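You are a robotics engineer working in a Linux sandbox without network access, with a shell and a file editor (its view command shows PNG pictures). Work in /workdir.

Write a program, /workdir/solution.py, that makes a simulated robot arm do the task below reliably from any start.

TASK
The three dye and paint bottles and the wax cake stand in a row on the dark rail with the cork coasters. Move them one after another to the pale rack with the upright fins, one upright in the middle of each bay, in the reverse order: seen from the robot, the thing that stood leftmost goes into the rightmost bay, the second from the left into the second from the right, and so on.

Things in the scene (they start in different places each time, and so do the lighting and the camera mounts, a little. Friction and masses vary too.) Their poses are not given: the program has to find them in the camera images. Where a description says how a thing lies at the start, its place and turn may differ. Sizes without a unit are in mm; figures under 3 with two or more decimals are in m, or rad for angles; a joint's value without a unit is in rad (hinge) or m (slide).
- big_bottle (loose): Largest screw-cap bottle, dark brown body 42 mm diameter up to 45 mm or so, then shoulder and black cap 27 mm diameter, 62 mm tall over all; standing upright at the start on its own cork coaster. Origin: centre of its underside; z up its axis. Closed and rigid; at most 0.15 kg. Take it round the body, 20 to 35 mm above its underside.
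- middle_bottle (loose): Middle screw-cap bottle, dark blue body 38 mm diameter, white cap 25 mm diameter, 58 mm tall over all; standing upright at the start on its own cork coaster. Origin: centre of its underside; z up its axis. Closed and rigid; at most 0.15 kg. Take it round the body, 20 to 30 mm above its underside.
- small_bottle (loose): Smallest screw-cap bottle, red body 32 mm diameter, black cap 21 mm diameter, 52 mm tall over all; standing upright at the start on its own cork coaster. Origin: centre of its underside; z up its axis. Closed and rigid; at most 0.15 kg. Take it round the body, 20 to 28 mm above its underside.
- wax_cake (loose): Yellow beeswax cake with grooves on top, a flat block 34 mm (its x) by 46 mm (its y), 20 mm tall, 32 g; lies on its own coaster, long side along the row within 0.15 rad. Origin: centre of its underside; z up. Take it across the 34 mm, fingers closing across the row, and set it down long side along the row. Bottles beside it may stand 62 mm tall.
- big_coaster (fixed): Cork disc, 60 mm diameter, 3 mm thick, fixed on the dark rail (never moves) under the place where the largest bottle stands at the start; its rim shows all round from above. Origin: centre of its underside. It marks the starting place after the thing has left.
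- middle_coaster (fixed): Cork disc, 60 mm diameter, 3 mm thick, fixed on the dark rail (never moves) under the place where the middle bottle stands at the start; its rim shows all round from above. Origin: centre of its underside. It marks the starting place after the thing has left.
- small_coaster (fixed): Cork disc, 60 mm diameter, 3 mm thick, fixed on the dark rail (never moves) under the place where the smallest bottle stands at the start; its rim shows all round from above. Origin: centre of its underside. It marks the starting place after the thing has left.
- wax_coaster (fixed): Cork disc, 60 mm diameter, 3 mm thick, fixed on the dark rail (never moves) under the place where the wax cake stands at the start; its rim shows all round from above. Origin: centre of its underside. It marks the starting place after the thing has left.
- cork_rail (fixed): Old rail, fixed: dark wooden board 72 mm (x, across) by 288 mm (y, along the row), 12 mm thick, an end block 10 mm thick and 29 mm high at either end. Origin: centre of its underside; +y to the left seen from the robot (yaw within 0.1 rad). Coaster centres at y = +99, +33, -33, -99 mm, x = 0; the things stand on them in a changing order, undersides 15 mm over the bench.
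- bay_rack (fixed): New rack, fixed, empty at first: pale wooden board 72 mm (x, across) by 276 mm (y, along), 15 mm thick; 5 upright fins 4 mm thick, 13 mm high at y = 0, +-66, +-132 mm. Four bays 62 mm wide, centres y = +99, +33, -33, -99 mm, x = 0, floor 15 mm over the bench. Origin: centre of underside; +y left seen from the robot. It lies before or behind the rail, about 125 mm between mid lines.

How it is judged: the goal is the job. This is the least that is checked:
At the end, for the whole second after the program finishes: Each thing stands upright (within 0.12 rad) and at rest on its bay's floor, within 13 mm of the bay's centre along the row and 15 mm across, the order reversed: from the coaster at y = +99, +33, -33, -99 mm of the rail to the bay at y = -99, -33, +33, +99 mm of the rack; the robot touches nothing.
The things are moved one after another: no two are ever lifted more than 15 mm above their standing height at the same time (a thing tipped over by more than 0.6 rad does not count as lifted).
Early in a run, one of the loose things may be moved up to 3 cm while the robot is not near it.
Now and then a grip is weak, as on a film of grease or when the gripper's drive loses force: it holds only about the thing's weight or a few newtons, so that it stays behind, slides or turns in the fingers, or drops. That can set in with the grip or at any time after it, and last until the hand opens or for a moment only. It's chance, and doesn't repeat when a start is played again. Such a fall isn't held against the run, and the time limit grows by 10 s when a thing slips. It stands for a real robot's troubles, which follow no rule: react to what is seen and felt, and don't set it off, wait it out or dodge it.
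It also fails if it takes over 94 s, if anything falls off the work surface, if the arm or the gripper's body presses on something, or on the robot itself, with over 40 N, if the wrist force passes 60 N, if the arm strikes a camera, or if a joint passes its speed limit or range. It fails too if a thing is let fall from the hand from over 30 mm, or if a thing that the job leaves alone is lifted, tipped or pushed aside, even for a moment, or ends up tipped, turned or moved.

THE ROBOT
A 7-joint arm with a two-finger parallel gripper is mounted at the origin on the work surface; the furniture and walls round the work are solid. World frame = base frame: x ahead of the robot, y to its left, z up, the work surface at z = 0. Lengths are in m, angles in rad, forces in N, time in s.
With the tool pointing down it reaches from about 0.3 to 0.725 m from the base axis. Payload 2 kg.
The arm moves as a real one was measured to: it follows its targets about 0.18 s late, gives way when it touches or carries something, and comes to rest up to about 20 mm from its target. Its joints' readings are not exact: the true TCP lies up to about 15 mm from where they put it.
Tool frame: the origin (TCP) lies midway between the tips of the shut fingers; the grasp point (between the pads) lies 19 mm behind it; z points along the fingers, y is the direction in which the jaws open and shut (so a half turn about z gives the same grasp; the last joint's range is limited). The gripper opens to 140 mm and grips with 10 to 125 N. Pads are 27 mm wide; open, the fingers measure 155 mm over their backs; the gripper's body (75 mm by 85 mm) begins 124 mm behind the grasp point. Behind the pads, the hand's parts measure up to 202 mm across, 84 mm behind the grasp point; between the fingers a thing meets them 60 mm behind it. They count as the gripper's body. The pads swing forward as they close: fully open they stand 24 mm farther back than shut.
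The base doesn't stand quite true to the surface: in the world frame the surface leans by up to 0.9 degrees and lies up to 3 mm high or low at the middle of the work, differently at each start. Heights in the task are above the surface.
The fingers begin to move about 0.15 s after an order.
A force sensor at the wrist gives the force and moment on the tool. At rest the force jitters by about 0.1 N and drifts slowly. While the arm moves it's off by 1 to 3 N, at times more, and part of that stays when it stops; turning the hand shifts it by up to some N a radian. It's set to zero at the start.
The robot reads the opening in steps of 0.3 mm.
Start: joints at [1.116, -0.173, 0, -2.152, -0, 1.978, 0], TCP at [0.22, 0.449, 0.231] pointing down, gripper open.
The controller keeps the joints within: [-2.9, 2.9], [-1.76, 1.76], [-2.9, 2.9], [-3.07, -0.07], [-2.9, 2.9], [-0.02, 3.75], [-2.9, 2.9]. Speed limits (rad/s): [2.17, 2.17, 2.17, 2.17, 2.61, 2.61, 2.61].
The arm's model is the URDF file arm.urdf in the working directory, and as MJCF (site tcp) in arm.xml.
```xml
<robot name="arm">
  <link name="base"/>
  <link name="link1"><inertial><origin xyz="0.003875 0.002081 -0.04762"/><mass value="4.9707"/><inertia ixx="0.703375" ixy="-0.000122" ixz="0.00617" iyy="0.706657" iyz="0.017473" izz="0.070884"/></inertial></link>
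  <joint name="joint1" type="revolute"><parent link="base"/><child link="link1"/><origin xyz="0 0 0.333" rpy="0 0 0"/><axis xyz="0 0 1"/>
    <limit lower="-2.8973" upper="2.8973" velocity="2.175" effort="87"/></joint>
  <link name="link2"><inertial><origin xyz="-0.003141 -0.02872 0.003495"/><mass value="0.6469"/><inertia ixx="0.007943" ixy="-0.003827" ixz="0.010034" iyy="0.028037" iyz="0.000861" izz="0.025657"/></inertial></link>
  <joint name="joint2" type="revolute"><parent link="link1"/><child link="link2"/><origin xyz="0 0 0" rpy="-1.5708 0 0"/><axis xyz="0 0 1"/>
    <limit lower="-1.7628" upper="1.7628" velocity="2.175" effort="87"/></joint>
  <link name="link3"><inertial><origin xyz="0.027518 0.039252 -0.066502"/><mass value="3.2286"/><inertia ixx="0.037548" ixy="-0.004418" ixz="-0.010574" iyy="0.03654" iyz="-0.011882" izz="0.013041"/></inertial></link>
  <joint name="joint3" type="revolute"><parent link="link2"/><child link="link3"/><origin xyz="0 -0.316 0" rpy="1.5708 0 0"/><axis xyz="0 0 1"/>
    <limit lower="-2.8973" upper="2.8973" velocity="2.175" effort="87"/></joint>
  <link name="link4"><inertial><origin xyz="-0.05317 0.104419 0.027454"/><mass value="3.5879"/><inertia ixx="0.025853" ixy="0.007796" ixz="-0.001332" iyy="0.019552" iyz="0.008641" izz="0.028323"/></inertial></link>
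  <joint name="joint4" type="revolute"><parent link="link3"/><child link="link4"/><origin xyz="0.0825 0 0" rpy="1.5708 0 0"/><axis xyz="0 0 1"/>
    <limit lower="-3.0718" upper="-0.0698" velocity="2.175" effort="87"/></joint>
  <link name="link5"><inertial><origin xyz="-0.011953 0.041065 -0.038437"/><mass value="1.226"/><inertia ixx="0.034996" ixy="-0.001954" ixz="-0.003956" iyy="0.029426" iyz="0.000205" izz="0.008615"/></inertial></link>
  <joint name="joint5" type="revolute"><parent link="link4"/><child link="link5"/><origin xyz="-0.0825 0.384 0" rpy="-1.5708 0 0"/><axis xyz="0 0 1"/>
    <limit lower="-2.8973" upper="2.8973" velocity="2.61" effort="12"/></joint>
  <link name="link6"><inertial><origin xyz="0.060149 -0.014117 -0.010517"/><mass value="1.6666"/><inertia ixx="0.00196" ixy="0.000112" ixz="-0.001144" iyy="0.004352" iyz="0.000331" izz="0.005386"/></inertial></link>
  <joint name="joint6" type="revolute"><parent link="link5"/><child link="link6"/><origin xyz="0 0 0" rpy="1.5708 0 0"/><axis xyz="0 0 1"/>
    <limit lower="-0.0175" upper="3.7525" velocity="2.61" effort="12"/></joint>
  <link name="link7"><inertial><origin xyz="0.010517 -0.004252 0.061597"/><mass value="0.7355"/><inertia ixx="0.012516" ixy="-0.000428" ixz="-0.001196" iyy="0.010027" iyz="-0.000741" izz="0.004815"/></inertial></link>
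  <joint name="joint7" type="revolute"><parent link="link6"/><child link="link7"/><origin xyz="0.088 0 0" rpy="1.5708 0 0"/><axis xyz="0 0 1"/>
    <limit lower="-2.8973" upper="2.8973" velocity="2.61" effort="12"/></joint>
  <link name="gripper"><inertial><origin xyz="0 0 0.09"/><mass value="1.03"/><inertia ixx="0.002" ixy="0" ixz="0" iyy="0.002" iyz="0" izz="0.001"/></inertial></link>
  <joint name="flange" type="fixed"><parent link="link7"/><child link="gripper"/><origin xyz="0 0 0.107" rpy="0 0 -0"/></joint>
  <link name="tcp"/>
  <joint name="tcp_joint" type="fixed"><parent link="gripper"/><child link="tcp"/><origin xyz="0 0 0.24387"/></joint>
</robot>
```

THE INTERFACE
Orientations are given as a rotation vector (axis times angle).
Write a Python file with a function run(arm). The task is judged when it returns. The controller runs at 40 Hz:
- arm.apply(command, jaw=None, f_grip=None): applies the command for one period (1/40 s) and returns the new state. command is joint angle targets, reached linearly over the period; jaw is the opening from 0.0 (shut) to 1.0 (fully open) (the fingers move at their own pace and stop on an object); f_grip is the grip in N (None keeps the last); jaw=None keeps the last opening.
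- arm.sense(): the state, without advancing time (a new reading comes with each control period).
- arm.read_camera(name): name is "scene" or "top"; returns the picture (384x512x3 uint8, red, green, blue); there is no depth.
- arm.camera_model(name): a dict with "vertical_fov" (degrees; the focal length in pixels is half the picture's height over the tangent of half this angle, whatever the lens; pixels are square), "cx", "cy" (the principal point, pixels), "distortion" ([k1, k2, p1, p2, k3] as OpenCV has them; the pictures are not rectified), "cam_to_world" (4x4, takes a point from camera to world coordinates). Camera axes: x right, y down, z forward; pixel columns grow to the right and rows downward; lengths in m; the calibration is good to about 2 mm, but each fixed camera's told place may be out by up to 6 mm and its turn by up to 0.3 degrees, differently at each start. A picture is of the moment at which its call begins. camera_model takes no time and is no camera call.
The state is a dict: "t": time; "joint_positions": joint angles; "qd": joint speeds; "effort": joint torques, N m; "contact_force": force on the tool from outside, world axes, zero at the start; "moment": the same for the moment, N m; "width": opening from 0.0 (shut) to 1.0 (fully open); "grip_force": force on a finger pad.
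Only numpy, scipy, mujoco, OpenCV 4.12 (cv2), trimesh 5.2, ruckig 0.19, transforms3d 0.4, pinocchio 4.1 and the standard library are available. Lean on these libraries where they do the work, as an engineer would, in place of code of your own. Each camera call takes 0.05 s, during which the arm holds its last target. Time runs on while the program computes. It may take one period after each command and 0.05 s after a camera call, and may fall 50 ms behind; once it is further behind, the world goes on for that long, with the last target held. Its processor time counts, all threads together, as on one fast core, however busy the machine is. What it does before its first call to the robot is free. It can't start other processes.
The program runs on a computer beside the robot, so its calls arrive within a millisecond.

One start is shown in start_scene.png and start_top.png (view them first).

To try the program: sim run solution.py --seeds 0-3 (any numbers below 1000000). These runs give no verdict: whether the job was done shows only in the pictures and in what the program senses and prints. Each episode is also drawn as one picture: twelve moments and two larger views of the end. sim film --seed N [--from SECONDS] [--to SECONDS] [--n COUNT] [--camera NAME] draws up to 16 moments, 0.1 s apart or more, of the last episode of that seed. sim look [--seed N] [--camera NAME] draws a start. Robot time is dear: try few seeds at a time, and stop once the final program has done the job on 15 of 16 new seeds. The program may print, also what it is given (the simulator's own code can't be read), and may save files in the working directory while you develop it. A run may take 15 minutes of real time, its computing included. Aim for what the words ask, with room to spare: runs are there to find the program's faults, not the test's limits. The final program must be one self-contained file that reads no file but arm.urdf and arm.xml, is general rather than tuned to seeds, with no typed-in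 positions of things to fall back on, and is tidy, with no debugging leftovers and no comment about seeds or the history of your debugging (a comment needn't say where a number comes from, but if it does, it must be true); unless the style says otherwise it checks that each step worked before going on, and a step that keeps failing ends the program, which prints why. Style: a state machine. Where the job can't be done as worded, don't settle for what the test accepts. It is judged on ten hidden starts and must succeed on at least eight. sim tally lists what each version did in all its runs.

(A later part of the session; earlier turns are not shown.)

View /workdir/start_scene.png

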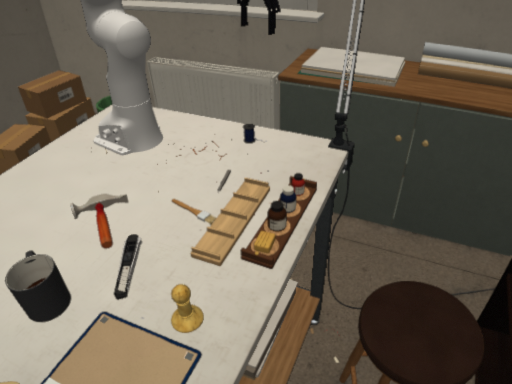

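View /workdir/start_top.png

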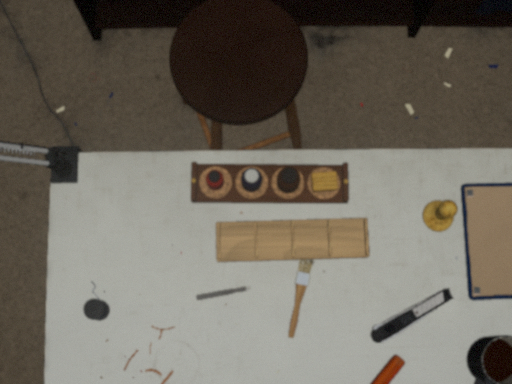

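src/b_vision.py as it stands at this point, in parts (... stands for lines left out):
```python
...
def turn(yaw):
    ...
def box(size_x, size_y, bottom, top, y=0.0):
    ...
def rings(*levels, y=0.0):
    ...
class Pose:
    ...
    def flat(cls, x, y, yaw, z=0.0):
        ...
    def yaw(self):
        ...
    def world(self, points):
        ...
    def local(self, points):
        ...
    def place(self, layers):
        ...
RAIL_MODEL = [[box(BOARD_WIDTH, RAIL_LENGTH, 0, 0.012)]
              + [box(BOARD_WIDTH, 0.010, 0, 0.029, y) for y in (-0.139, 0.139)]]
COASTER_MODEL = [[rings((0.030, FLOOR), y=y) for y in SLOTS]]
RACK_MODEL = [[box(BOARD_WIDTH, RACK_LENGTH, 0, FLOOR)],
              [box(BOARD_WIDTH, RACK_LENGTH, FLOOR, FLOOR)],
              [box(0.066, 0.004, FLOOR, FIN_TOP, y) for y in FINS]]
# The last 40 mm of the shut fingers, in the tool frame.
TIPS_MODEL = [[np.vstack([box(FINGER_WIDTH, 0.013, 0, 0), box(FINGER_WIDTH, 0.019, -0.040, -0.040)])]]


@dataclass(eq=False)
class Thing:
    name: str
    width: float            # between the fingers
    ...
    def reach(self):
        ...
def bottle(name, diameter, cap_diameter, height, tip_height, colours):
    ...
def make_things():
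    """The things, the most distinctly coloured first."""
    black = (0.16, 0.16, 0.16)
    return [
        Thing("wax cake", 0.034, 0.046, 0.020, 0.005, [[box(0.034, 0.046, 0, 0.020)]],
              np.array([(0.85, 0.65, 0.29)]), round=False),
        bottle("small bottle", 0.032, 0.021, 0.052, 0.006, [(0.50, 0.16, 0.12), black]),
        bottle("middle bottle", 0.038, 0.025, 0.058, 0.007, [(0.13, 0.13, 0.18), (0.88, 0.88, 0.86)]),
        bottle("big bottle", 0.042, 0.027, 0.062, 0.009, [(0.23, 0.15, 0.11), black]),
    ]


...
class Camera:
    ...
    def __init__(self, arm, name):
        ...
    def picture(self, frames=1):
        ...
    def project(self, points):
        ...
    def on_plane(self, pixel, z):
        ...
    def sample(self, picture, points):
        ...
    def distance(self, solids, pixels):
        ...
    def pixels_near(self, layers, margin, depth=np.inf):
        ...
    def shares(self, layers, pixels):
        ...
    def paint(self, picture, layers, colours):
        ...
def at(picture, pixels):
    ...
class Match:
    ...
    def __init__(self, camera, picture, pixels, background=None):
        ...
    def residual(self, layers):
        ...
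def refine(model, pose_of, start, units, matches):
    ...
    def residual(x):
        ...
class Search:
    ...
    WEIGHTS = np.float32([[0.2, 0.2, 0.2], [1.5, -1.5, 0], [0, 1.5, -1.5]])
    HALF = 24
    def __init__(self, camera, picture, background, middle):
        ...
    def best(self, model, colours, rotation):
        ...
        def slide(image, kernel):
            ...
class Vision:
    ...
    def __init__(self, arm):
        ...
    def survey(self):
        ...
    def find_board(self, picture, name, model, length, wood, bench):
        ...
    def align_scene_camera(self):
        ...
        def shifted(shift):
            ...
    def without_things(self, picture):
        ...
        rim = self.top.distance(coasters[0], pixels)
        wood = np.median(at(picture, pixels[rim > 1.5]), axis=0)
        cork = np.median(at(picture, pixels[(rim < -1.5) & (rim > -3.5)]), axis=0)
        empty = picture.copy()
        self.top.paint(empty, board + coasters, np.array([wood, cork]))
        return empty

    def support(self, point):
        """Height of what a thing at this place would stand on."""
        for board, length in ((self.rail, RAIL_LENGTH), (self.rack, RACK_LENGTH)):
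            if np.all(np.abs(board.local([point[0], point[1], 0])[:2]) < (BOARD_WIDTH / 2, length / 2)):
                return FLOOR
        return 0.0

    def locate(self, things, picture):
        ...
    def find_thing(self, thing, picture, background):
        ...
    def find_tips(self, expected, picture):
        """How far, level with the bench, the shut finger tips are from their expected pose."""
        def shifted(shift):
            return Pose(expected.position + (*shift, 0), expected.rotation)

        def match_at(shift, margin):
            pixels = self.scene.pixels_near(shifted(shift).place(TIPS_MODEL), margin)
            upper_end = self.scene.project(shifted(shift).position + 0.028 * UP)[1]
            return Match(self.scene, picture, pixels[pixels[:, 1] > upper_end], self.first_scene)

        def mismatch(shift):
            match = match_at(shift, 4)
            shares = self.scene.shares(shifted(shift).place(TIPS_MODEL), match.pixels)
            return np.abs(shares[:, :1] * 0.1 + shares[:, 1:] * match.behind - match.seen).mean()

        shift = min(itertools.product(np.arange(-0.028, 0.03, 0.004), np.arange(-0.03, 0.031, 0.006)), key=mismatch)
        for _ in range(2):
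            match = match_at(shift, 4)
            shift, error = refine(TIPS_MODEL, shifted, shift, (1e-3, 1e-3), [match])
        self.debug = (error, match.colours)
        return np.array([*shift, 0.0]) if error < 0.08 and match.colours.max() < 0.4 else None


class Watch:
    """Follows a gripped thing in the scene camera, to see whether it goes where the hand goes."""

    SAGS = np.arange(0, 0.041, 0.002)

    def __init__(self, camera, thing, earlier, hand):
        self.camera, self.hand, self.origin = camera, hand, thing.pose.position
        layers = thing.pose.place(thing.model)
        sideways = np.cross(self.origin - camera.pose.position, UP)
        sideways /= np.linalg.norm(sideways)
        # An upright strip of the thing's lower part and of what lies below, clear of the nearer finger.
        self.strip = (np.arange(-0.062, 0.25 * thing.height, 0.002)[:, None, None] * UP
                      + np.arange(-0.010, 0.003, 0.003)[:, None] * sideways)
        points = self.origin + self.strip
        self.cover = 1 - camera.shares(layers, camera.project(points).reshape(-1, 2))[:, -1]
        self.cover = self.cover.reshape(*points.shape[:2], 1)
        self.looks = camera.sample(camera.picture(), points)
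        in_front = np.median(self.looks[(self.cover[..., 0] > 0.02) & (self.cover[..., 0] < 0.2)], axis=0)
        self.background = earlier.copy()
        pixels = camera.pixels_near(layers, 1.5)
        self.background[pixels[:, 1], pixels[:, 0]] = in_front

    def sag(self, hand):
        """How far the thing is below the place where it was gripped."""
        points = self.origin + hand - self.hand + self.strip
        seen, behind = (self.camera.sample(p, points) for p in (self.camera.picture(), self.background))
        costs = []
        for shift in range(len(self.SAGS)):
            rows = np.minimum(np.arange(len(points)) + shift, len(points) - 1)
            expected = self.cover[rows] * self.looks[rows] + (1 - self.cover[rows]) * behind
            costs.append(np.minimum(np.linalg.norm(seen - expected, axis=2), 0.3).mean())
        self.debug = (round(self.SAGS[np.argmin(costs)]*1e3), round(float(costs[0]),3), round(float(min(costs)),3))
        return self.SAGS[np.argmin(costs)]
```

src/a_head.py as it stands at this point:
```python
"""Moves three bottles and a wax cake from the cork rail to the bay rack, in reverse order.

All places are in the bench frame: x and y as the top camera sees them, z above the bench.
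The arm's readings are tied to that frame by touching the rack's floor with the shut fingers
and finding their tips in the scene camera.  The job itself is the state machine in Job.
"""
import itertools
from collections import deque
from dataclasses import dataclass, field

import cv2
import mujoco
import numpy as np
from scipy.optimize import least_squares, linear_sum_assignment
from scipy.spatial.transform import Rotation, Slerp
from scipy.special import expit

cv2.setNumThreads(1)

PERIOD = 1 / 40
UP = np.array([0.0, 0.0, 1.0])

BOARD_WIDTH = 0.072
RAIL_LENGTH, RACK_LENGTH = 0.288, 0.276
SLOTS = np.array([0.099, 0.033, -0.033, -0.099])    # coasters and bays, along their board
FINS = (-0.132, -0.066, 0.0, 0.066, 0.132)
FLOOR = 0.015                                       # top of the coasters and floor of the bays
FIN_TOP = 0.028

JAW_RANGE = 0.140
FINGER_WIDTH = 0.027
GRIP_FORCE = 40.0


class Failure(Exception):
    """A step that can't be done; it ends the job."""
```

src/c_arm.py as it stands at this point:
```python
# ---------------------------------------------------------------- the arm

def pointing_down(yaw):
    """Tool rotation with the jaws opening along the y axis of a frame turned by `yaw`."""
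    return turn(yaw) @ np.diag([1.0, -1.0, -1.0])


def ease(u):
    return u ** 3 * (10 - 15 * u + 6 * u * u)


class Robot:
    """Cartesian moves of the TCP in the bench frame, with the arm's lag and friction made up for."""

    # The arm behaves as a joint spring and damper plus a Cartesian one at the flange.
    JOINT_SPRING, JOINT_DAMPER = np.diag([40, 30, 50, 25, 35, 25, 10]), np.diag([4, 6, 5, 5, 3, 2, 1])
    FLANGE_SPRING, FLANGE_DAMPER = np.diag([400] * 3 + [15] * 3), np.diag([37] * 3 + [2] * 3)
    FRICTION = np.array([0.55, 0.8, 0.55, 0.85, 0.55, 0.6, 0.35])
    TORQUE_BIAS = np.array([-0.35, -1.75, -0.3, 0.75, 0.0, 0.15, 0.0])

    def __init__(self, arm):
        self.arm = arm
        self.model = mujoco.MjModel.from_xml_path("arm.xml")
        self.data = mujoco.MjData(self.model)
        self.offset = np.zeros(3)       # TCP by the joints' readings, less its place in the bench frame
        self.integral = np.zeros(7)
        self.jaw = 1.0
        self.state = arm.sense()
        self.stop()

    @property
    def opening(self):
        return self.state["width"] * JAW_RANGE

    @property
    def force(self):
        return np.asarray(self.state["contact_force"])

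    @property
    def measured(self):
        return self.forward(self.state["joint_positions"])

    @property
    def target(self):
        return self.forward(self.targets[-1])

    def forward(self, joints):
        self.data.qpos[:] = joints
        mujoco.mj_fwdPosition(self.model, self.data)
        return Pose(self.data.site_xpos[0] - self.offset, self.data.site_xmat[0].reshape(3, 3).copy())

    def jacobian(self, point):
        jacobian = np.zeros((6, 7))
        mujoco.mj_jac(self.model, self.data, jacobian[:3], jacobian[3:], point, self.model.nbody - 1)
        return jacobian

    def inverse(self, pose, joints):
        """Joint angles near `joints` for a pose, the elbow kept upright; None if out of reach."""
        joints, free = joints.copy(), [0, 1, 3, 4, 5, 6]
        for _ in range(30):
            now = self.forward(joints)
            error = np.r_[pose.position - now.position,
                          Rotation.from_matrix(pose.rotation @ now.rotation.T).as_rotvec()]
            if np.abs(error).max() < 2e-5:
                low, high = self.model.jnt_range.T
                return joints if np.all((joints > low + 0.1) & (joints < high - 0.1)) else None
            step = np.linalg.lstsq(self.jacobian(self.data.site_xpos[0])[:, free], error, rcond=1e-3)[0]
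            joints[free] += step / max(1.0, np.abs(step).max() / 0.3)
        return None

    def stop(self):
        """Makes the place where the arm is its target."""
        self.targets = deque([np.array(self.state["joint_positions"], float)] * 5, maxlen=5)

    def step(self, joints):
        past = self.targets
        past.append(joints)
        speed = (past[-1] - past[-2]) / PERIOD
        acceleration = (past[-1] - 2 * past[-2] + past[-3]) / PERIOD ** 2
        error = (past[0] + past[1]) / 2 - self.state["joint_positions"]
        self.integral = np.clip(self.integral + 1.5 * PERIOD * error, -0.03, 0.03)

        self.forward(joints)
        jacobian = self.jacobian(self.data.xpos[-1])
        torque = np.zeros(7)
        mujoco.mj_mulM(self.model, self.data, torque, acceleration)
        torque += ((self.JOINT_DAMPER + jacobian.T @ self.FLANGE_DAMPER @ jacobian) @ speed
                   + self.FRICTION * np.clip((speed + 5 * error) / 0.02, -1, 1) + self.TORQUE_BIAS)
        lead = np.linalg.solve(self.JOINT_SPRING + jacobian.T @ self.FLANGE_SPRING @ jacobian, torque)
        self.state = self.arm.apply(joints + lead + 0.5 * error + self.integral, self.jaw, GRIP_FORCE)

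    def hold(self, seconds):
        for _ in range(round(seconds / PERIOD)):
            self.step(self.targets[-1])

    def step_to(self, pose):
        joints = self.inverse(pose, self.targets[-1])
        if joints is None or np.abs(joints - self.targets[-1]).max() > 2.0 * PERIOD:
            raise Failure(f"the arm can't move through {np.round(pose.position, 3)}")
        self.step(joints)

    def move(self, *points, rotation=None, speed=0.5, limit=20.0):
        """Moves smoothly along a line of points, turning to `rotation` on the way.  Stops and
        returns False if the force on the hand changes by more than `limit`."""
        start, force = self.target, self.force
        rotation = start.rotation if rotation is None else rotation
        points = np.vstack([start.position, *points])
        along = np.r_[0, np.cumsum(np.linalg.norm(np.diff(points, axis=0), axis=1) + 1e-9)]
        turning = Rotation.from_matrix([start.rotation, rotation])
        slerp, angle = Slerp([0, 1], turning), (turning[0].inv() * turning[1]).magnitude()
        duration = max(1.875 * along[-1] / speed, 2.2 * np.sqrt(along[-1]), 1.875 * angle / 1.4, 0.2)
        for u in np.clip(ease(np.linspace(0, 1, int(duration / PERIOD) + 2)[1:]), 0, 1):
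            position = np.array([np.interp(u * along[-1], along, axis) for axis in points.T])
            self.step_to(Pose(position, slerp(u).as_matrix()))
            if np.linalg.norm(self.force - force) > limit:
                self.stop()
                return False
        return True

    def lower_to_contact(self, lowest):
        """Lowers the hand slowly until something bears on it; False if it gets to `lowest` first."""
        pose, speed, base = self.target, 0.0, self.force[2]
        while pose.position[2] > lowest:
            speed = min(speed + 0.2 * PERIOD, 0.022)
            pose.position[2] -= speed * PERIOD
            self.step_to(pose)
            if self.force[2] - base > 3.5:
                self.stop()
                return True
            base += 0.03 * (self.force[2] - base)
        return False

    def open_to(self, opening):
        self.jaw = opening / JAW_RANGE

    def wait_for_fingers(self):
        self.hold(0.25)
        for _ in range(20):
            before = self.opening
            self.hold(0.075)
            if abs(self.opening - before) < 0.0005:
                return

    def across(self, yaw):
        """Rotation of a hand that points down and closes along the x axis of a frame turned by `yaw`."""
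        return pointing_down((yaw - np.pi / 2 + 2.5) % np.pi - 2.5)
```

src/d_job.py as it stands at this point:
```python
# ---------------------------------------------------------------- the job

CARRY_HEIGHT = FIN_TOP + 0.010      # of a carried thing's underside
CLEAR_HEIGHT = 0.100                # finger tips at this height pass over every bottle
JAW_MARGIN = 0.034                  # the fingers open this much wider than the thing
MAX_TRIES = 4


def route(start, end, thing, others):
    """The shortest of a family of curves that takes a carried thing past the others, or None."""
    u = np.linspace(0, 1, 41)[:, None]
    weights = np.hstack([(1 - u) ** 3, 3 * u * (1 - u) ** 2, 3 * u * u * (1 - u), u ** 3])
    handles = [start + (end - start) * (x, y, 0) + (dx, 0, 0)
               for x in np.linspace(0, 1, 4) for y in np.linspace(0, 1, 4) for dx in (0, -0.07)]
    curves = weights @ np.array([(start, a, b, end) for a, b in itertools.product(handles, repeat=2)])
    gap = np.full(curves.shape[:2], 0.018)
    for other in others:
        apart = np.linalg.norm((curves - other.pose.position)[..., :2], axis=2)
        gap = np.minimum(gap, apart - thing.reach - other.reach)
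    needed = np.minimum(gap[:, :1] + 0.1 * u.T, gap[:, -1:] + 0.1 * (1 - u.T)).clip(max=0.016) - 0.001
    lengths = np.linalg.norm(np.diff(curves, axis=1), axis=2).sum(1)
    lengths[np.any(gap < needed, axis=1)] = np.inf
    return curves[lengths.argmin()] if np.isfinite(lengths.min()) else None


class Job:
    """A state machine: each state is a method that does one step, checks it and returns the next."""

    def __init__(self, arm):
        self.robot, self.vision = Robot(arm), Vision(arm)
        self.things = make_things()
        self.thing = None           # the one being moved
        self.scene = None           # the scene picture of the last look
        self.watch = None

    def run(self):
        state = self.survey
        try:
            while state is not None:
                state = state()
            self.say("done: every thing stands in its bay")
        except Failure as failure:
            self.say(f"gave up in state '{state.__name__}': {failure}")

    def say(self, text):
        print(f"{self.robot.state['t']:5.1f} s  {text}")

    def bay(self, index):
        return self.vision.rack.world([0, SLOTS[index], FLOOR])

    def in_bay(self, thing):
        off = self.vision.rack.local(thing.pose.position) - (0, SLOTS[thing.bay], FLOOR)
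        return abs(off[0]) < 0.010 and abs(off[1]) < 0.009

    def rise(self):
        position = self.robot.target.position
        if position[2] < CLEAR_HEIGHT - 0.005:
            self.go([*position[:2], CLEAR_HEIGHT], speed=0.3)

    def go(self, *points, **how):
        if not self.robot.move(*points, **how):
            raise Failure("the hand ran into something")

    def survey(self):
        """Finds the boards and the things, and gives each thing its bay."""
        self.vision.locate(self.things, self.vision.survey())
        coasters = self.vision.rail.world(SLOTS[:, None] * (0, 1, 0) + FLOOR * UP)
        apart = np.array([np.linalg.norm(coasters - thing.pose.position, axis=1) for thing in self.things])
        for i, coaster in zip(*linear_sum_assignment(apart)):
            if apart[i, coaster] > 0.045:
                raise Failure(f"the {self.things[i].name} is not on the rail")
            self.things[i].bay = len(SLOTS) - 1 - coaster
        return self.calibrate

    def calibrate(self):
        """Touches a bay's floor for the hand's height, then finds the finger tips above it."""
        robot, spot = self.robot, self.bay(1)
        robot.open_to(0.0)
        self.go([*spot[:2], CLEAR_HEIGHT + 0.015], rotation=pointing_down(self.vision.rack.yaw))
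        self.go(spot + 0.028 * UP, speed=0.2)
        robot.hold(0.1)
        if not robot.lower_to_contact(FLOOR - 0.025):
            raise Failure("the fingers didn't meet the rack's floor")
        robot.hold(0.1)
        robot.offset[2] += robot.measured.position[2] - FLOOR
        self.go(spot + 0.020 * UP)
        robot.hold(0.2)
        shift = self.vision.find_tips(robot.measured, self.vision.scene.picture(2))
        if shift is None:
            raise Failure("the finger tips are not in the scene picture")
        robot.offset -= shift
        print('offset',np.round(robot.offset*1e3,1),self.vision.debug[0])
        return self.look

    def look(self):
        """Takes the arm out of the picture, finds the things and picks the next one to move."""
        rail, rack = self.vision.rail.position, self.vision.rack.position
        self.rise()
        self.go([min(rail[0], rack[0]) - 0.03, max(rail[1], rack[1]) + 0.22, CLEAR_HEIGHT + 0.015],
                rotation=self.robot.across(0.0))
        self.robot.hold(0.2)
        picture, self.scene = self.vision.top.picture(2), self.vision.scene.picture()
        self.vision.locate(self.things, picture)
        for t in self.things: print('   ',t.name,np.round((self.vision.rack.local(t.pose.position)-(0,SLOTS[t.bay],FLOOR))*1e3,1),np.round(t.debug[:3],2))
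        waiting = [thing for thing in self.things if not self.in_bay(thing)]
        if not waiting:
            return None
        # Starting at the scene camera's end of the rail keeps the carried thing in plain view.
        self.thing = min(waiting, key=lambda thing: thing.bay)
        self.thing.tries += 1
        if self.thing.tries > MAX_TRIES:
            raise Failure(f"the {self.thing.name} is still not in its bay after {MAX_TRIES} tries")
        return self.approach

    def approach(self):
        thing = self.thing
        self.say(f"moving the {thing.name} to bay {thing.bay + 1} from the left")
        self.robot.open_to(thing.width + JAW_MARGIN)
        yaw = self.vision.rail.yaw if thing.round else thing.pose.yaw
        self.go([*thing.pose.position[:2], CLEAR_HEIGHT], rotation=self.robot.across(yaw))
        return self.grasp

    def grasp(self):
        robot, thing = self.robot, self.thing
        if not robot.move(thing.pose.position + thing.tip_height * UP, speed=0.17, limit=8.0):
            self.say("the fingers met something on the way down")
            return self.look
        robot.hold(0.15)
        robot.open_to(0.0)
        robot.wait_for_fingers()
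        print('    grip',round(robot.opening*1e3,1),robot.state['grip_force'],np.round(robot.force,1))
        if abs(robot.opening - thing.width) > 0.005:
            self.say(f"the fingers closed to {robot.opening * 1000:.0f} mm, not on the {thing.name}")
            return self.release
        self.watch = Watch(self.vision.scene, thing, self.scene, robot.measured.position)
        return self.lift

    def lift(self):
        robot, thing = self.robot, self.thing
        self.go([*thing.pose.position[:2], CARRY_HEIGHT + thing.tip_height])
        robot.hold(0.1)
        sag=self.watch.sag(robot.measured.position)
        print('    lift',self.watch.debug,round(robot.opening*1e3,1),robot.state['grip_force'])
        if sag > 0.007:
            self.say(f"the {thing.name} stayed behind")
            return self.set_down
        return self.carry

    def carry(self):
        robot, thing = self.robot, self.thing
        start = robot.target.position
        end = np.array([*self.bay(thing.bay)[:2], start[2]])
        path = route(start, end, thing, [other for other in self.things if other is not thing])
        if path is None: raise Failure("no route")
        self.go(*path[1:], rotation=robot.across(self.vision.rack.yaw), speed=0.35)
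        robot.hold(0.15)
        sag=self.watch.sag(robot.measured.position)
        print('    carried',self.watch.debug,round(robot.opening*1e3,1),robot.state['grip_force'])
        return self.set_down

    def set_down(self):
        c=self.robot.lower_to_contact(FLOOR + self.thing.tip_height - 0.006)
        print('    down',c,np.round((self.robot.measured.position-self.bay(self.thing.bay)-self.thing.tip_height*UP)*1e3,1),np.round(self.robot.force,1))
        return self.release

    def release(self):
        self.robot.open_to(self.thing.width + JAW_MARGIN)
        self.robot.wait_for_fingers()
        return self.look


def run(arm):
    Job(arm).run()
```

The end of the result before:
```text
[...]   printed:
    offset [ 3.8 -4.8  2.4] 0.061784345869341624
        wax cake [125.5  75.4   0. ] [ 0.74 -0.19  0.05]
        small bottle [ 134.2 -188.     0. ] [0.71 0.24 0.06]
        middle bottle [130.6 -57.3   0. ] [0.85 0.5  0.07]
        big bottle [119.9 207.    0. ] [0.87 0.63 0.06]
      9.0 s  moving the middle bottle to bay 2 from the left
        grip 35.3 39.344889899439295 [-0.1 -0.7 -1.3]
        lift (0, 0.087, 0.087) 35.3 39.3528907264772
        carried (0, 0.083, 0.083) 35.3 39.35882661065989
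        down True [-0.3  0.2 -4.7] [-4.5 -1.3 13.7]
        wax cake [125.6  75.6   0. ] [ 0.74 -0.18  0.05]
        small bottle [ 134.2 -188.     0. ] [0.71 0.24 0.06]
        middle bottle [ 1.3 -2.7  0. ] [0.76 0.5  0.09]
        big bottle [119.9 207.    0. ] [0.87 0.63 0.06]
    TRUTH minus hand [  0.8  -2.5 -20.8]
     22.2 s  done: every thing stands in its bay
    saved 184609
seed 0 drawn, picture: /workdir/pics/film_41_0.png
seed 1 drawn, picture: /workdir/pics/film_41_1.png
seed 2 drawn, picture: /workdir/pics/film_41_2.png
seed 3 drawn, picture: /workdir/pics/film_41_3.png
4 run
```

```bash
cd /workdir; cat > v6.py <<'E'
import pickle,sys,cv2,numpy as np
d=pickle.load(open(sys.argv[1],'rb'));t0,t1=map(float,sys.argv[2:4]);cam=sys.argv[4] if len(sys.argv)>4 else 'scene'
P=[(t,p) for t,n,p in d['pics'] if n==cam and t0<=t<=t1][:18]
o=[]
for t,p in P:
    im=cv2.resize(p[120:300,170:360] if cam=='scene' else p[110:300,110:400],None,fx=3 if len(P)<9 else 1.6,fy=3 if len(P)<9 else 1.6,interpolation=cv2.INTER_CUBIC);cv2.putText(im,f'{t:.2f}',(5,20),0,.7,(255,0,0),2);o.append(im)
n=3 if len(P)<9 else 6
while len(o)%n:o.append(o[0]*0)
cv2.imwrite('m.png',np.vstack([np.hstack(o[i:i+n]) for i in range(0,len(o),n)])[...,::-1])
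E
python v6.py data/p3_698843.pkl 4 13
```

View /workdir/m.png

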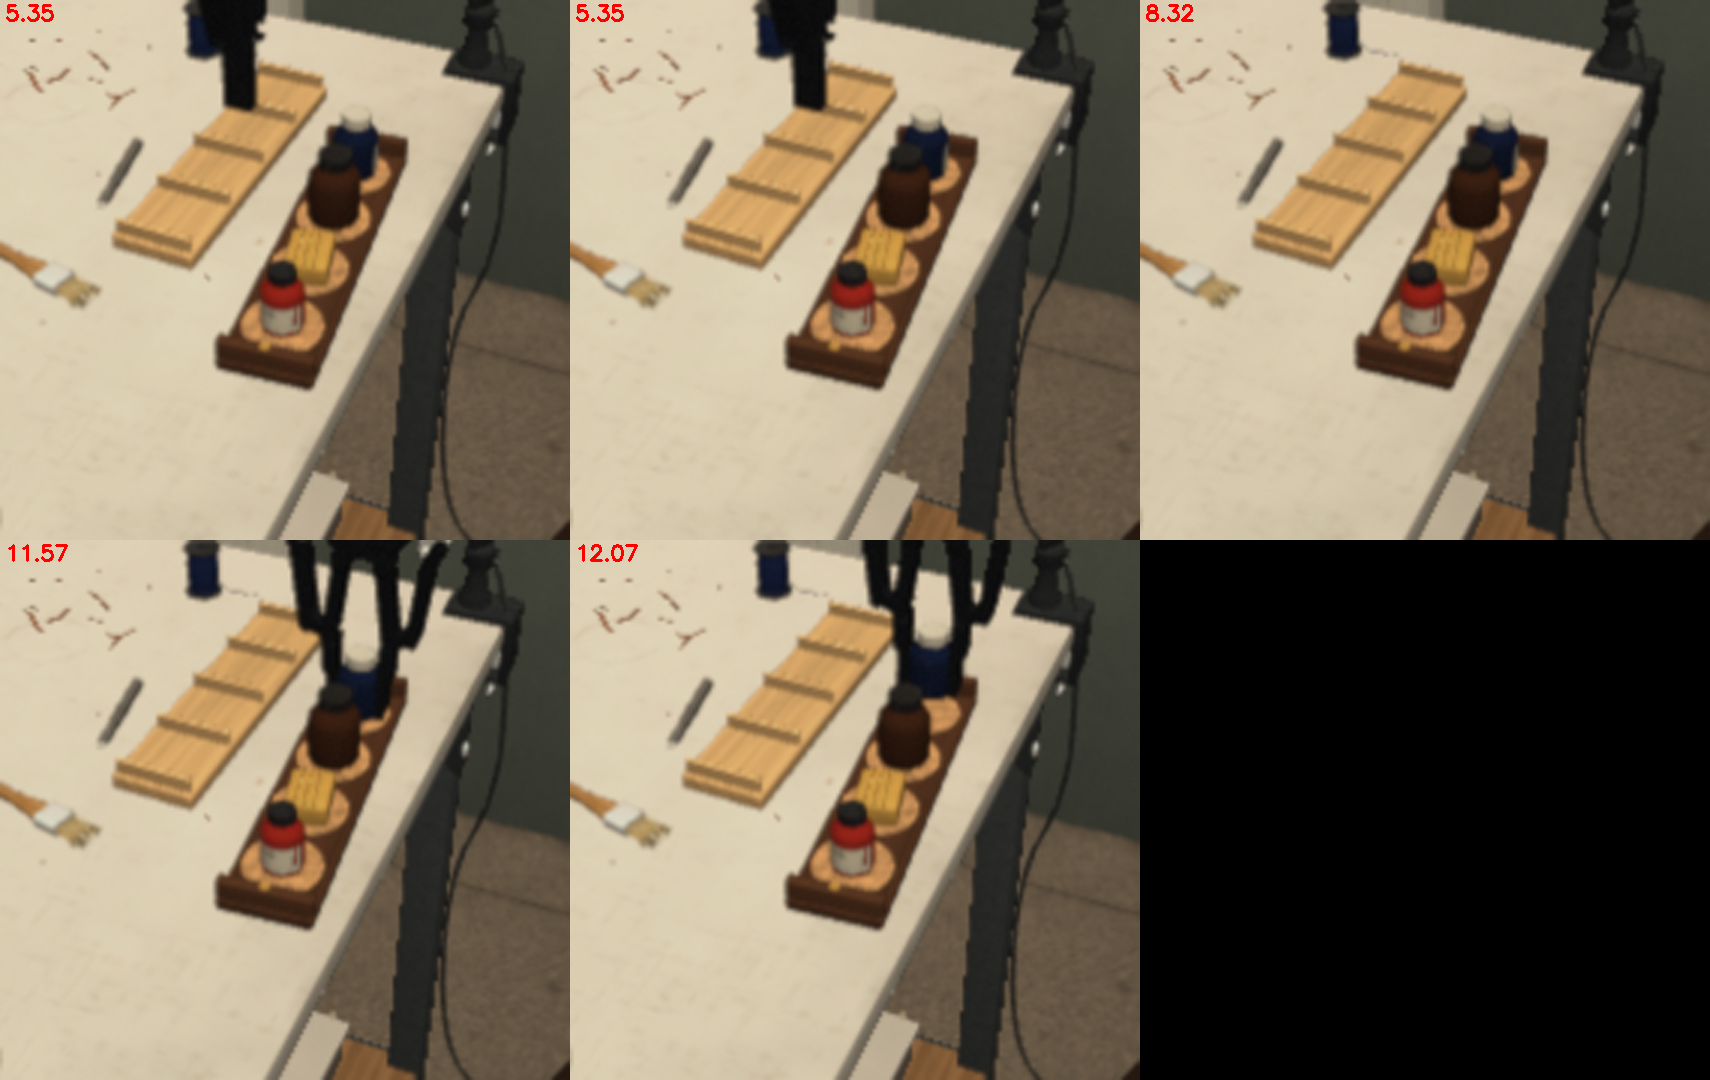

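```bash
cd /workdir; python - <<'E'
import re
def sub(f,*pairs):
    s=open(f).read()
    for a,b in pairs:
        assert a in s,a
        s=s.replace(a,b)
    open(f,'w').write(s)
def between(f,a,b,new):
    s=open(f).read();i=s.index(a);j=s.index(b,i);open(f,'w').write(s[:i]+new+s[j:])
V,C,J='src/b_vision.py','src/c_arm.py','src/d_job.py'
sub(V,("box(FINGER_WIDTH, 0.013, 0, 0), box(FINGER_WIDTH, 0.019, -0.040, -0.040)","box(FINGER_WIDTH, 0.010, -0.002, -0.002),\n                          box(FINGER_WIDTH, 0.017, -0.040, -0.040)"),
 ("0.020, 0.005, [[box","0.020, 0.006, [[box"),
 ("error < 0.08 and","error < 0.12 and"),
 ("def __init__(self, camera, thing, earlier, hand):","def __init__(self, camera, thing, others, earlier, hand):"),
 ("        self.background = earlier.copy()\n","        self.others, self.background = others, earlier.copy()\n"),
 ("        costs = []\n","""        hidden = np.zeros(points.shape[:2], bool)
        for other in self.others:
            if self.camera.pose.local(other.pose.position)[2] < self.camera.pose.local(points[-1, 0] * (1, 1, 0) + FLOOR * UP)[2]:
                hidden |= self.camera.distance(sum(other.pose.place(other.model), []),
                                               self.camera.project(points).reshape(-1, 2)).reshape(hidden.shape) < 1.5
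        costs = []
"""),
 ("axis=2), 0.3).mean())","axis=2), 0.3)[~hidden].sum() / hidden.size)"),
 ("        return self.SAGS[np.argmin(costs)]","        return self.SAGS[np.argmin(costs)] if costs[0] > min(costs) + 0.02 else 0.0"))
sub(C,("""in the bench frame
        self.integral""","""in the bench frame
        self.slope = np.zeros(2)        # of that offset's height along x and y
        self.integral"""),
 ("        return Pose(self.data.site_xpos[0] - self.offset, self.data","        position = self.data.site_xpos[0] - self.offset\n        return Pose(position - self.slope @ position[:2] * UP, self.data"))
between(C,"    def step_to(","    def lower_to_contact",'''    def plan(self, joints, points, rotation):
        """Joint angles at even steps along a line of points, the hand turning to `rotation` on the
        way, and the line's length; None if the arm can't follow it."""
        start = self.forward(joints)
        points = np.vstack([start.position, *points])
        along = np.r_[0, np.cumsum(np.linalg.norm(np.diff(points, axis=0), axis=1) + 1e-9)]
        slerp = Slerp([0, 1], Rotation.from_matrix([start.rotation, rotation]))
        path = [joints]
        for u in np.linspace(0, 1, 25)[1:]:
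            position = np.array([np.interp(u * along[-1], along, axis) for axis in points.T])
            path.append(self.inverse(Pose(position, slerp(u).as_matrix()), path[-1]))
            if path[-1] is None or np.abs(path[-1] - path[-2]).max() > 0.4:
                return None
        return np.array(path), along[-1]

    def move(self, *points, rotation=None, speed=0.5, limit=20.0, check=None):
        """Moves smoothly along a line of points.  Stops and returns False if the force on the hand
        changes by more than `limit`, or if `check`, which may take one picture, returns False."""
        plan = self.plan(self.targets[-1], points, self.target.rotation if rotation is None else rotation)
        if plan is None:
            raise Failure(f"the arm can't reach {np.round(points[-1], 3)}")
        path, length = plan
        sweep = np.abs(np.diff(path, axis=0)).max() * (len(path) - 1)
        duration = max(1.875 * length / speed, 2.2 * np.sqrt(length), 1.875 * sweep / 1.5, 0.2)
        spline = CubicSpline(np.linspace(0, 1, len(path)), path)
        force = self.force
        for i, joints in enumerate(spline(ease(np.linspace(0, 1, int(duration / PERIOD) + 2)[1:]))):
            if check and i % 7 > 4:     # the two periods that a picture takes
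                self.targets.append(joints)
                continue
            self.step(joints)
            if np.linalg.norm(self.force - force) > limit or (check and i % 7 == 4 and not check()):
                self.stop()
                return False
        return True

''')
sub(C,("            self.step_to(pose)\n","""            joints = self.inverse(pose, self.targets[-1])
            if joints is None:
                break
            self.step(joints)
"""))
sub('src/a_head.py',("from scipy.optimize","from scipy.interpolate import CubicSpline\nfrom scipy.optimize"))
between(J,"    def calibrate(","    def look(",'''    def touch(self, spot, margin):
        """Feels for a surface from `margin` above it; returns where the arm takes it to be."""
        self.go(spot + margin * UP, speed=0.2)
        self.robot.hold(0.1)
        if not self.robot.lower_to_contact(spot[2] - margin):
            raise Failure("the fingers didn't meet the surface they felt for")
        self.robot.hold(0.05)
        return self.robot.measured.position

    def calibrate(self):
        """In either end bay, touches the floor for the hand's height and finds the tips above it."""
        robot, vision = self.robot, self.vision
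        robot.open_to(0.0)
        self.go([*self.bay(0)[:2], CLEAR_HEIGHT + 0.015], rotation=pointing_down(vision.rack.yaw))
        first = self.bay(0)
        robot.offset[2] += self.touch(first, 0.028)[2] - FLOOR
        robot.offset -= self.tips_shift(first)
        last = self.bay(3)
        self.go(last + 0.025 * UP)
        rise = self.touch(last, 0.010)[2] - FLOOR
        robot.slope = rise * (last - first)[:2] / np.sum((last - first) ** 2)
        robot.offset[2] -= robot.slope @ first[:2]
        robot.offset -= self.tips_shift(last) / 2
        return self.level

    def tips_shift(self, spot):
        self.go(spot + 0.025 * UP)
        self.robot.hold(0.15)
        shift = self.vision.find_tips(self.robot.measured, self.vision.scene.picture(2))
        if shift is None:
            raise Failure("the finger tips are not in the scene picture")
        print('tips',np.round(shift*1e3,1),round(self.vision.debug[0],3))
        return shift

    def level(self):
        """Touches the bench beyond an end of the rail, for the slope from one board to the other."""
        robot, rack = self.robot, self.vision.rack
        ends = self.vision.rail.world([(0, side * (RAIL_LENGTH / 2 + 0.035), 0) for side in (1, -1)])
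        spot = next(filter(self.vision.bare, sorted(ends, key=lambda end: abs(end[1] - rack.position[1]))), None)
        if spot is not None:
            self.rise()
            self.go(spot + CLEAR_HEIGHT * UP)
            slope = self.touch(spot, 0.014)[2] / rack.local(spot)[0] * rack.rotation[:2, 0]
            robot.slope += slope
            robot.offset[2] -= slope @ rack.position[:2]
        print('offset',np.round(robot.offset*1e3,1),np.round(robot.slope,3),spot)
        return self.look

''')
sub(V,("    def support(",'''    def bare(self, spot):
        """Whether nothing lies on the bench round this spot."""
        around = spot + np.dstack([*np.mgrid[-0.022:0.023:0.004, -0.018:0.019:0.004], np.zeros((12, 10))])
        return self.top.sample(self.empty, around).min() > 0.65

    def support('''))
sub(J,("thing, self.scene, robot","thing, [o for o in self.things if o is not thing], self.scene, robot"),
("        self.go(*path[1:], rotation=robot.across(self.vision.rack.yaw), speed=0.35)\n","""        log=[]
        def held():
            sag=self.watch.sag(robot.measured.position);log.append((self.watch.debug,round(robot.opening*1e3),round(robot.state['grip_force'])))
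            return sag<0.007 and robot.opening>thing.width-0.007
        ok=robot.move(*path[1:], rotation=robot.across(self.vision.rack.yaw), speed=0.35, check=held)
        print('    carry',ok,round(robot.state['t'],1),log if not ok else [max(l[0][0] for l in log),round(max(l[0][1]-l[0][2] for l in log),3)])
"""),
("        for t in self.things: print('   ',t.name,","        for t in self.things if self.thing is None else [self.thing]: print('   ',t.name,"),
("abs(robot.opening - thing.width) > 0.005","abs(robot.opening + 0.0025 - thing.width) > 0.004"))
E
cat > devrun.py <<'E'
_run=run
def run(arm):
    a=Rec(arm)
    try:_run(a)
    finally:a.save('r')
E
cat src/*.py rec.py devrun.py > dev.py; sim run dev.py --seeds 0-5
```

```text
seed 0: ran (51.79 s, 2.69 s of it while the program computed)
  peaks (forces smoothed over 0.04 s; joint_speed as a share of its limit): {'wrist_N': 7.94, 'joint_speed': 0.59}
  printed:
    tips [-2.  11.3  0. ] 0.023
    tips [ 3.5 -6.3  0. ] 0.023
    offset [ 0.2 -8.1  3.3] [0.013 0.005] [ 0.46580354 -0.04540692  0.        ]
        wax cake [-137.8 -278.     0. ] [ 0.85 -0.3   0.04]
        small bottle [-120.6  -15.5    0. ] [0.73 0.22 0.05]
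        middle bottle [-128.8 -147.3    0. ] [0.82 0.48 0.05]
        big bottle [-110.5  116.1    0. ] [0.91 0.64 0.04]
     14.9 s  moving the wax cake to bay 1 from the left
        grip 32.2 38.576498183501826 [-0.1 -3.   0.1]
        lift (0, 0.128, 0.128) 32.9 19.78338450193405
        carry True 20.6 [0, 0.0]
        carried (0, 0.126, 0.126) 32.9 19.788900911808014
        down False [ 0.2  1.6 -2.3] [-0.5 -2.8  2.4]
        wax cake [-0.5 -0.7  0. ] [ 0.72 -0.07  0.04]
     24.4 s  moving the middle bottle to bay 2 from the left
        grip 35.7 39.3272291877792 [-0.1 -3.  -1.4]
        lift (0, 0.044, 0.044) 35.7 39.33169235475361
        carry True 29.4 [0, 0.0]
        carried (0, 0.086, 0.086) 35.7 39.32145922532072
        down True [-0.   1.7 -0.6] [-3.2 -2.   7.2]
        middle bottle [1.8 3.  0. ] [0.85 0.47 0.07]
     33.1 s  moving the small bottle to bay 3 from the left
        grip 29.4 39.15597136564429 [-0.2 -2.8 -1. ]
        lift (0, 0.032, 0.032) 29.4 39.16216221272407
        carry True 37.6 [0, 0.0]
        carried (0, 0.075, 0.075) 29.4 39.13827081728414
        down True [ 0.2  1.2 -0.3] [-1.4 -0.7  9.9]
        small bottle [0.2 3.2 0. ] [0.79 0.22 0.06]
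     41.5 s  moving the big bottle to bay 4 from the left
        grip 39.6 39.461569390077784 [-0.2 -2.7 -1.5]
        lift (0, 0.077, 0.077) 39.6 39.4990890194822
        carry True 45.9 [4, 0.014]
        carried (4, 0.082, 0.066) 39.6 39.49100734243984
        down True [-0.3 -0.6 -0.2] [-2.3  0.   8.1]
        big bottle [0.2 2.8 0. ] [0.94 0.63 0.07]
     49.9 s  done: every thing stands in its bay
    saved 101698
seed 1: ran (51.09 s, 2.59 s of it while the program computed)
  peaks (forces smoothed over 0.04 s; joint_speed as a share of its limit): {'wrist_N': 8.46, 'joint_speed': 0.55}
  printed:
    tips [-10.9  10.3   0. ] 0.04
    tips [3.3 2.7 0. ] 0.047
    offset [  9.3 -11.6   6. ] [-0.    -0.002] [0.5320546  0.05086268 0.        ]
        wax cake [ 122.2 -144.6    0. ] [ 0.64 -0.23  0.05]
        small bottle [ 129.7 -275.8    0. ] [0.69 0.36 0.06]
        middle bottle [110.5 118.6   0. ] [0.89 0.49 0.06]
        big bottle [117.8 -13.3   0. ] [0.93 0.12 0.04]
     14.2 s  moving the small bottle to bay 1 from the left
        grip 29.1 39.62860550341475 [-1.2  1.6 -0.2]
        lift (0, 0.047, 0.047) 29.1 39.64094409004929
        carry True 20.1 [0, 0.0]
        carried (0, 0.089, 0.089) 29.1 39.64160589341873
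        down True [-0.3  1.3 -0.8] [-2.5  1.3  3.2]
        small bottle [-1.2 -3.7  0. ] [0.73 0.36 0.05]
     23.6 s  moving the wax cake to bay 2 from the left
        grip 31.8 40.7461416721344 [-1.6  1.3  0.1]
        lift (0, 0.055, 0.055) 33.6 4.537095129489899
        carry True 28.7 [0, 0.0]
        carried (0, 0.088, 0.088) 33.6 4.5388200134038925
        down False [-0.1  0.1 -4. ] [-1.6  1.8  0.5]
        wax cake [-0.6 -2.6  0. ] [ 0.73 -0.06  0.03]
     32.5 s  moving the big bottle to bay 3 from the left
        grip 39.6 39.519759345275816 [-1.1  1.3 -1.1]
        lift (0, 0.049, 0.049) 39.6 39.51249765639659
        carry True 37.0 [0, 0.0]
        carried (0, 0.068, 0.068) 39.6 39.49065839376999
        down True [-0.3 -0.3 -0.8] [-5.4  0.7 11.5]
        big bottle [-0.  -0.4  0. ] [0.93 0.33 0.04]
     40.7 s  moving the middle bottle to bay 4 from the left
        grip 35.0 39.23892560063905 [-0.9  1.3 -0.6]
        lift (0, 0.035, 0.035) 35.0 39.24028772034717
        carry True 45.3 [0, 0.0]
        carried (0, 0.048, 0.048) 35.0 39.278173706238704
        down True [-0.3 -0.  -0.5] [-4.6  2.6 10.4]
        middle bottle [1.8 1.3 0. ] [0.87 0.54 0.05]
     49.2 s  done: every thing stands in its bay
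    saved 698843
seed 2: ran (51.54 s, 2.77 s of it while the program computed)
  peaks (forces smoothed over 0.04 s; joint_speed as a share of its limit): {'wrist_N': 8.04, 'joint_speed': 0.57}
  printed:
    tips [-0.  10.5  0. ] 0.029
    tips [ 4.  -2.7  0. ] 0.038
    offset [-2.  -9.1 -1.1] [0.016 0.007] [ 0.46428604 -0.01867438  0.        ]
        wax cake [-121.5 -141.7    0. ] [ 0.78 -0.24  0.04]
        small bottle [-127.4  120.4    0. ] [0.7  0.31 0.06]
        middle bottle [-120.4 -275.5    0. ] [0.75 0.45 0.06]
        big bottle [-124.2  -10.9    0. ] [0.89 0.67 0.05]
     14.8 s  moving the middle bottle to bay 1 from the left
        grip 35.3 39.35660170507617 [-0.3  0.2 -1.2]
        lift (0, 0.071, 0.071) 35.3 39.3691686418606
        carry True 20.4 [0, 0.0]
        carried (0, 0.088, 0.088) 35.3 39.37014993396588
        down True [-0.3  1.7 -0.9] [-3.4  0.7  4.9]
        middle bottle [-0.4  2.5  0. ] [0.83 0.46 0.07]
     24.1 s  moving the wax cake to bay 2 from the left
        grip 34.3 35.64869123398239 [-0.8  0.3 -0.6]
        lift (0, 0.115, 0.115) 34.3 35.67163462725148
        carry True 28.9 [0, 0.0]
        carried (0, 0.114, 0.114) 34.3 35.69076341294931
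        down True [-0.   1.5 -0.3] [-3.5  0.4 10.1]
        wax cake [-1.9  0.5  0. ] [ 0.63 -0.09  0.05]
     32.7 s  moving the big bottle to bay 3 from the left
        grip 38.9 39.80919803492725 [-0.2  0.2 -1.8]
        lift (0, 0.036, 0.036) 38.9 39.84289480664302
        carry True 37.1 [0, 0.0]
        carried (0, 0.059, 0.059) 38.9 39.83777557499707
        down True [ 0.2  1.2 -0.2] [-3.4  1.1  4.2]
        big bottle [-1.3  3.5  0. ] [0.92 0.66 0.08]
     40.9 s  moving the small bottle to bay 4 from the left
        grip 29.1 39.218742435914464 [-0.8  0.4 -1.1]
        lift (0, 0.049, 0.049) 29.1 39.21916960738599
        carry True 45.4 [2, 0.003]
        carried (0, 0.068, 0.068) 29.1 39.20260338607477
        down True [-0.3 -0.7 -0.1] [-3.4  1.   6.7]
        small bottle [-1.2  3.5  0. ] [0.68 0.43 0.08]
     49.4 s  done: every thing stands in its bay
    saved 313171
seed 3: ran (52.39 s, 2.84 s of it while the program computed)
  peaks (forces smoothed over 0.04 s; joint_speed as a share of its limit): {'wrist_N': 8.58, 'joint_speed': 0.61}
  printed:
    tips [-3.4 -0.7  0. ] 0.048
    tips [3.4 4.9 0. ] 0.063
    offset [  1.7  -1.7 -10.1] [ 0.027 -0.002] [ 0.57183126 -0.41228909  0.        ]
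        wax cake [125.6  75.5   0. ] [ 0.74 -0.19  0.05]
        small bottle [ 134.2 -188.     0. ] [0.71 0.24 0.06]
        middle bottle [130.6 -57.3   0. ] [0.85 0.5  0.07]
        big bottle [119.9 206.9   0. ] [0.87 0.63 0.06]
     15.7 s  moving the small bottle to bay 1 from the left
        grip 29.1 39.3846213035431 [-0.2 -1.  -0.7]
        lift (0, 0.038, 0.038) 29.1 39.392020399645844
        carry True 21.3 [6, 0.008]
        carried (0, 0.094, 0.094) 29.1 39.40660580610711
        down True [-0.4  0.4 -0.8] [-5.2 -0.7 13.7]
        small bottle [-3.9 -3.8  0. ] [0.75 0.24 0.07]
     24.9 s  moving the middle bottle to bay 2 from the left
        grip 35.0 39.374374584294856 [ 0.1 -0.7 -1.2]
        lift (0, 0.076, 0.076) 35.0 39.37626355444081
        carry True 29.6 [0, 0.0]
        carried (0, 0.058, 0.058) 35.0 39.387443487066776
        down True [ 0.   0.2 -1. ] [-4.9 -0.9 15.5]
        middle bottle [-1.6 -1.1  0. ] [0.76 0.5  0.09]
     33.2 s  moving the wax cake to bay 3 from the left
        grip 33.6 36.953947236179374 [-0.4 -0.6 -0.3]
        lift (0, 0.13, 0.13) 33.6 36.96515860661748
        carry True 37.7 [2, 0.005]
        carried (2, 0.111, 0.106) 33.6 36.966926794848405
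        down True [-0.6 -1.1 -1. ] [-3.  -0.2 14.8]
        wax cake [-2.  -1.2  0. ] [ 0.62 -0.1   0.04]
     41.5 s  moving the big bottle to bay 4 from the left
        grip 38.9 39.78367516596336 [-0.  -0.5 -1.3]
        lift (0, 0.088, 0.088) 38.9 39.79535355116241
        carry True 46.4 [2, 0.012]
        carried (2, 0.09, 0.08) 38.9 39.79522040463053
        down True [-0.7 -1.4 -1.1] [-2.9  1.5  6.3]
        big bottle [-1.5  0.4  0. ] [0.89 0.63 0.09]
     50.4 s  done: every thing stands in its bay
    saved 184609
seed 4: ran (50.84 s, 2.79 s of it while the program computed)
  peaks (forces smoothed over 0.04 s; joint_speed as a share of its limit): {'wrist_N': 6.73, 'joint_speed': 0.55}
  printed:
    tips [-10.4  11.4   0. ] 0.023
    tips [ 3.1 -0.1  0. ] 0.031
    offset [  8.9 -11.4   8.1] [ 0.001 -0.007] [ 0.43085471 -0.32716565  0.        ]
        wax cake [-99.1 212.6   0. ] [ 0.85 -0.26  0.04]
        small bottle [-102.    80.9    0. ] [0.61 0.29 0.05]
        middle bottle [-102.6  -51.     0. ] [0.87 0.48 0.05]
        big bottle [-104.4 -183.1    0. ] [0.89 0.7  0.04]
     15.5 s  moving the big bottle to bay 1 from the left
        grip 38.9 39.47575951788167 [ 1.1  1.  -1.3]
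        lift (0, 0.091, 0.091) 38.9 39.48981490691949
        carry True 20.5 [2, 0.006]
        carried (0, 0.068, 0.068) 38.9 39.511433290026616
        down True [-0.1  1.9 -0.3] [-3.1  0.7 15.3]
        big bottle [-1.   0.7  0. ] [0.91 0.7  0.07]
     24.1 s  moving the middle bottle to bay 2 from the left
        grip 35.3 39.327719263674226 [ 1.2  1.2 -0.8]
        lift (0, 0.077, 0.077) 35.3 39.39881952654105
        carry True 28.6 [0, 0.0]
        carried (0, 0.074, 0.074) 35.3 39.3980513967108
        down True [ 0.1  1.5 -0.1] [-0.3  1.   3.5]
        middle bottle [1.2 2.8 0. ] [0.86 0.49 0.06]
     32.3 s  moving the small bottle to bay 3 from the left
        grip 29.4 39.15243130141917 [ 1.   1.1 -1. ]
        lift (0, 0.039, 0.039) 29.4 39.19674283893471
        carry True 36.6 [0, 0.0]
        carried (0, 0.058, 0.058) 29.4 39.18406747144033
        down True [-0.2 -0.3  0.1] [-0.3  1.7  5.2]
        small bottle [-0.2  2.9  0. ] [0.66 0.43 0.06]
     40.4 s  moving the wax cake to bay 4 from the left
        grip 31.8 39.968143701553345 [ 1.8  1.1 -0.1]
        lift (0, 0.141, 0.141) 31.8 39.967913031578064
        carry True 45.0 [2, 0.004]
        carried (2, 0.089, 0.088) 31.8 39.974613189697266
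        down True [-0.6 -1.1  0.1] [-0.9  3.  10.5]
        wax cake [0.1 3.2 0. ] [ 0.76 -0.03  0.04]
     49.0 s  done: every thing stands in its bay
    saved 404278
seed 5: ran (51.99 s, 2.42 s of it while the program computed)
  peaks (forces smoothed over 0.04 s; joint_speed as a share of its limit): {'wrist_N': 8.69, 'joint_speed': 0.55}
  printed:
    tips [-7.8  8.6  0. ] 0.038
    tips [ 5.5 -2.2  0. ] 0.045
    offset [ 5.1 -7.5  1.3] [0.012 0.01 ] [ 0.57461693 -0.04790513  0.        ]
        wax cake [125.4 -46.3   0. ] [ 0.71 -0.23  0.04]
        small bottle [123.4  85.4   0. ] [0.62 0.4  0.06]
        middle bottle [ 131.9 -178.7    0. ] [0.85 0.42 0.06]
        big bottle [ 135.3 -310.4    0. ] [0.89 0.09 0.05]
     14.5 s  moving the big bottle to bay 1 from the left
        grip 38.9 39.493283148058254 [ 0.8 -1.2 -0.5]
        lift (0, 0.089, 0.089) 38.9 39.513305461046
        carry True 20.8 [0, 0.0]
        carried (0, 0.085, 0.085) 38.9 39.48582191738751
        down True [-0.1  1.3 -1.1] [-4.5 -2.1 15.8]
        big bottle [-0.7 -3.5  0. ] [ 0.88 -0.18  0.06]
     24.3 s  moving the middle bottle to bay 2 from the left
        grip 35.3 39.39712283507106 [ 1.1 -1.5 -1.4]
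        lift (0, 0.043, 0.043) 35.3 39.42229879932711
        carry True 29.6 [0, 0.0]
        carried (0, 0.069, 0.069) 35.3 39.39443223935086
        down True [ 0.   0.6 -1. ] [-2.5 -2.4  9.3]
        middle bottle [ 1.3 -1.2  0. ] [0.81 0.44 0.06]
     33.2 s  moving the wax cake to bay 3 from the left
        grip 31.8 40.69298207759857 [ 1.  -1.3 -0. ]
        lift (0, 0.084, 0.084) 31.8 40.69105625152588
        carry True 37.8 [0, 0.0]
        carried (0, 0.062, 0.062) 31.8 40.692134499549866
        down True [-0.7  0.3 -0.7] [-1.4 -2.4  7.3]
        wax cake [-0.2 -0.5  0. ] [ 0.81 -0.09  0.03]
     41.6 s  moving the small bottle to bay 4 from the left
        grip 29.4 39.09076670926879 [ 1.1 -1.2 -0.6]
        lift (0, 0.04, 0.04) 29.4 39.0921485349827
        carry True 46.2 [2, 0.006]
        carried (2, 0.079, 0.077) 29.4 39.12358349902206
        down True [ 0.1 -0.2 -0.9] [-3.3  0.2 13.9]
        small bottle [0.9 0.9 0. ] [0.69 0.41 0.05]
     50.2 s  done: every thing stands in its bay
    saved 609908
seed 0 drawn, picture: /workdir/pics/film_47_0.png
seed 1 drawn, picture: /workdir/pics/film_47_1.png
seed 2 drawn, picture: /workdir/pics/film_47_2.png
seed 3 drawn, picture: /workdir/pics/film_47_3.png
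seed 4 drawn, picture: /workdir/pics/film_47_4.png
seed 5 drawn, picture: /workdir/pics/film_47_5.png
6 run
```

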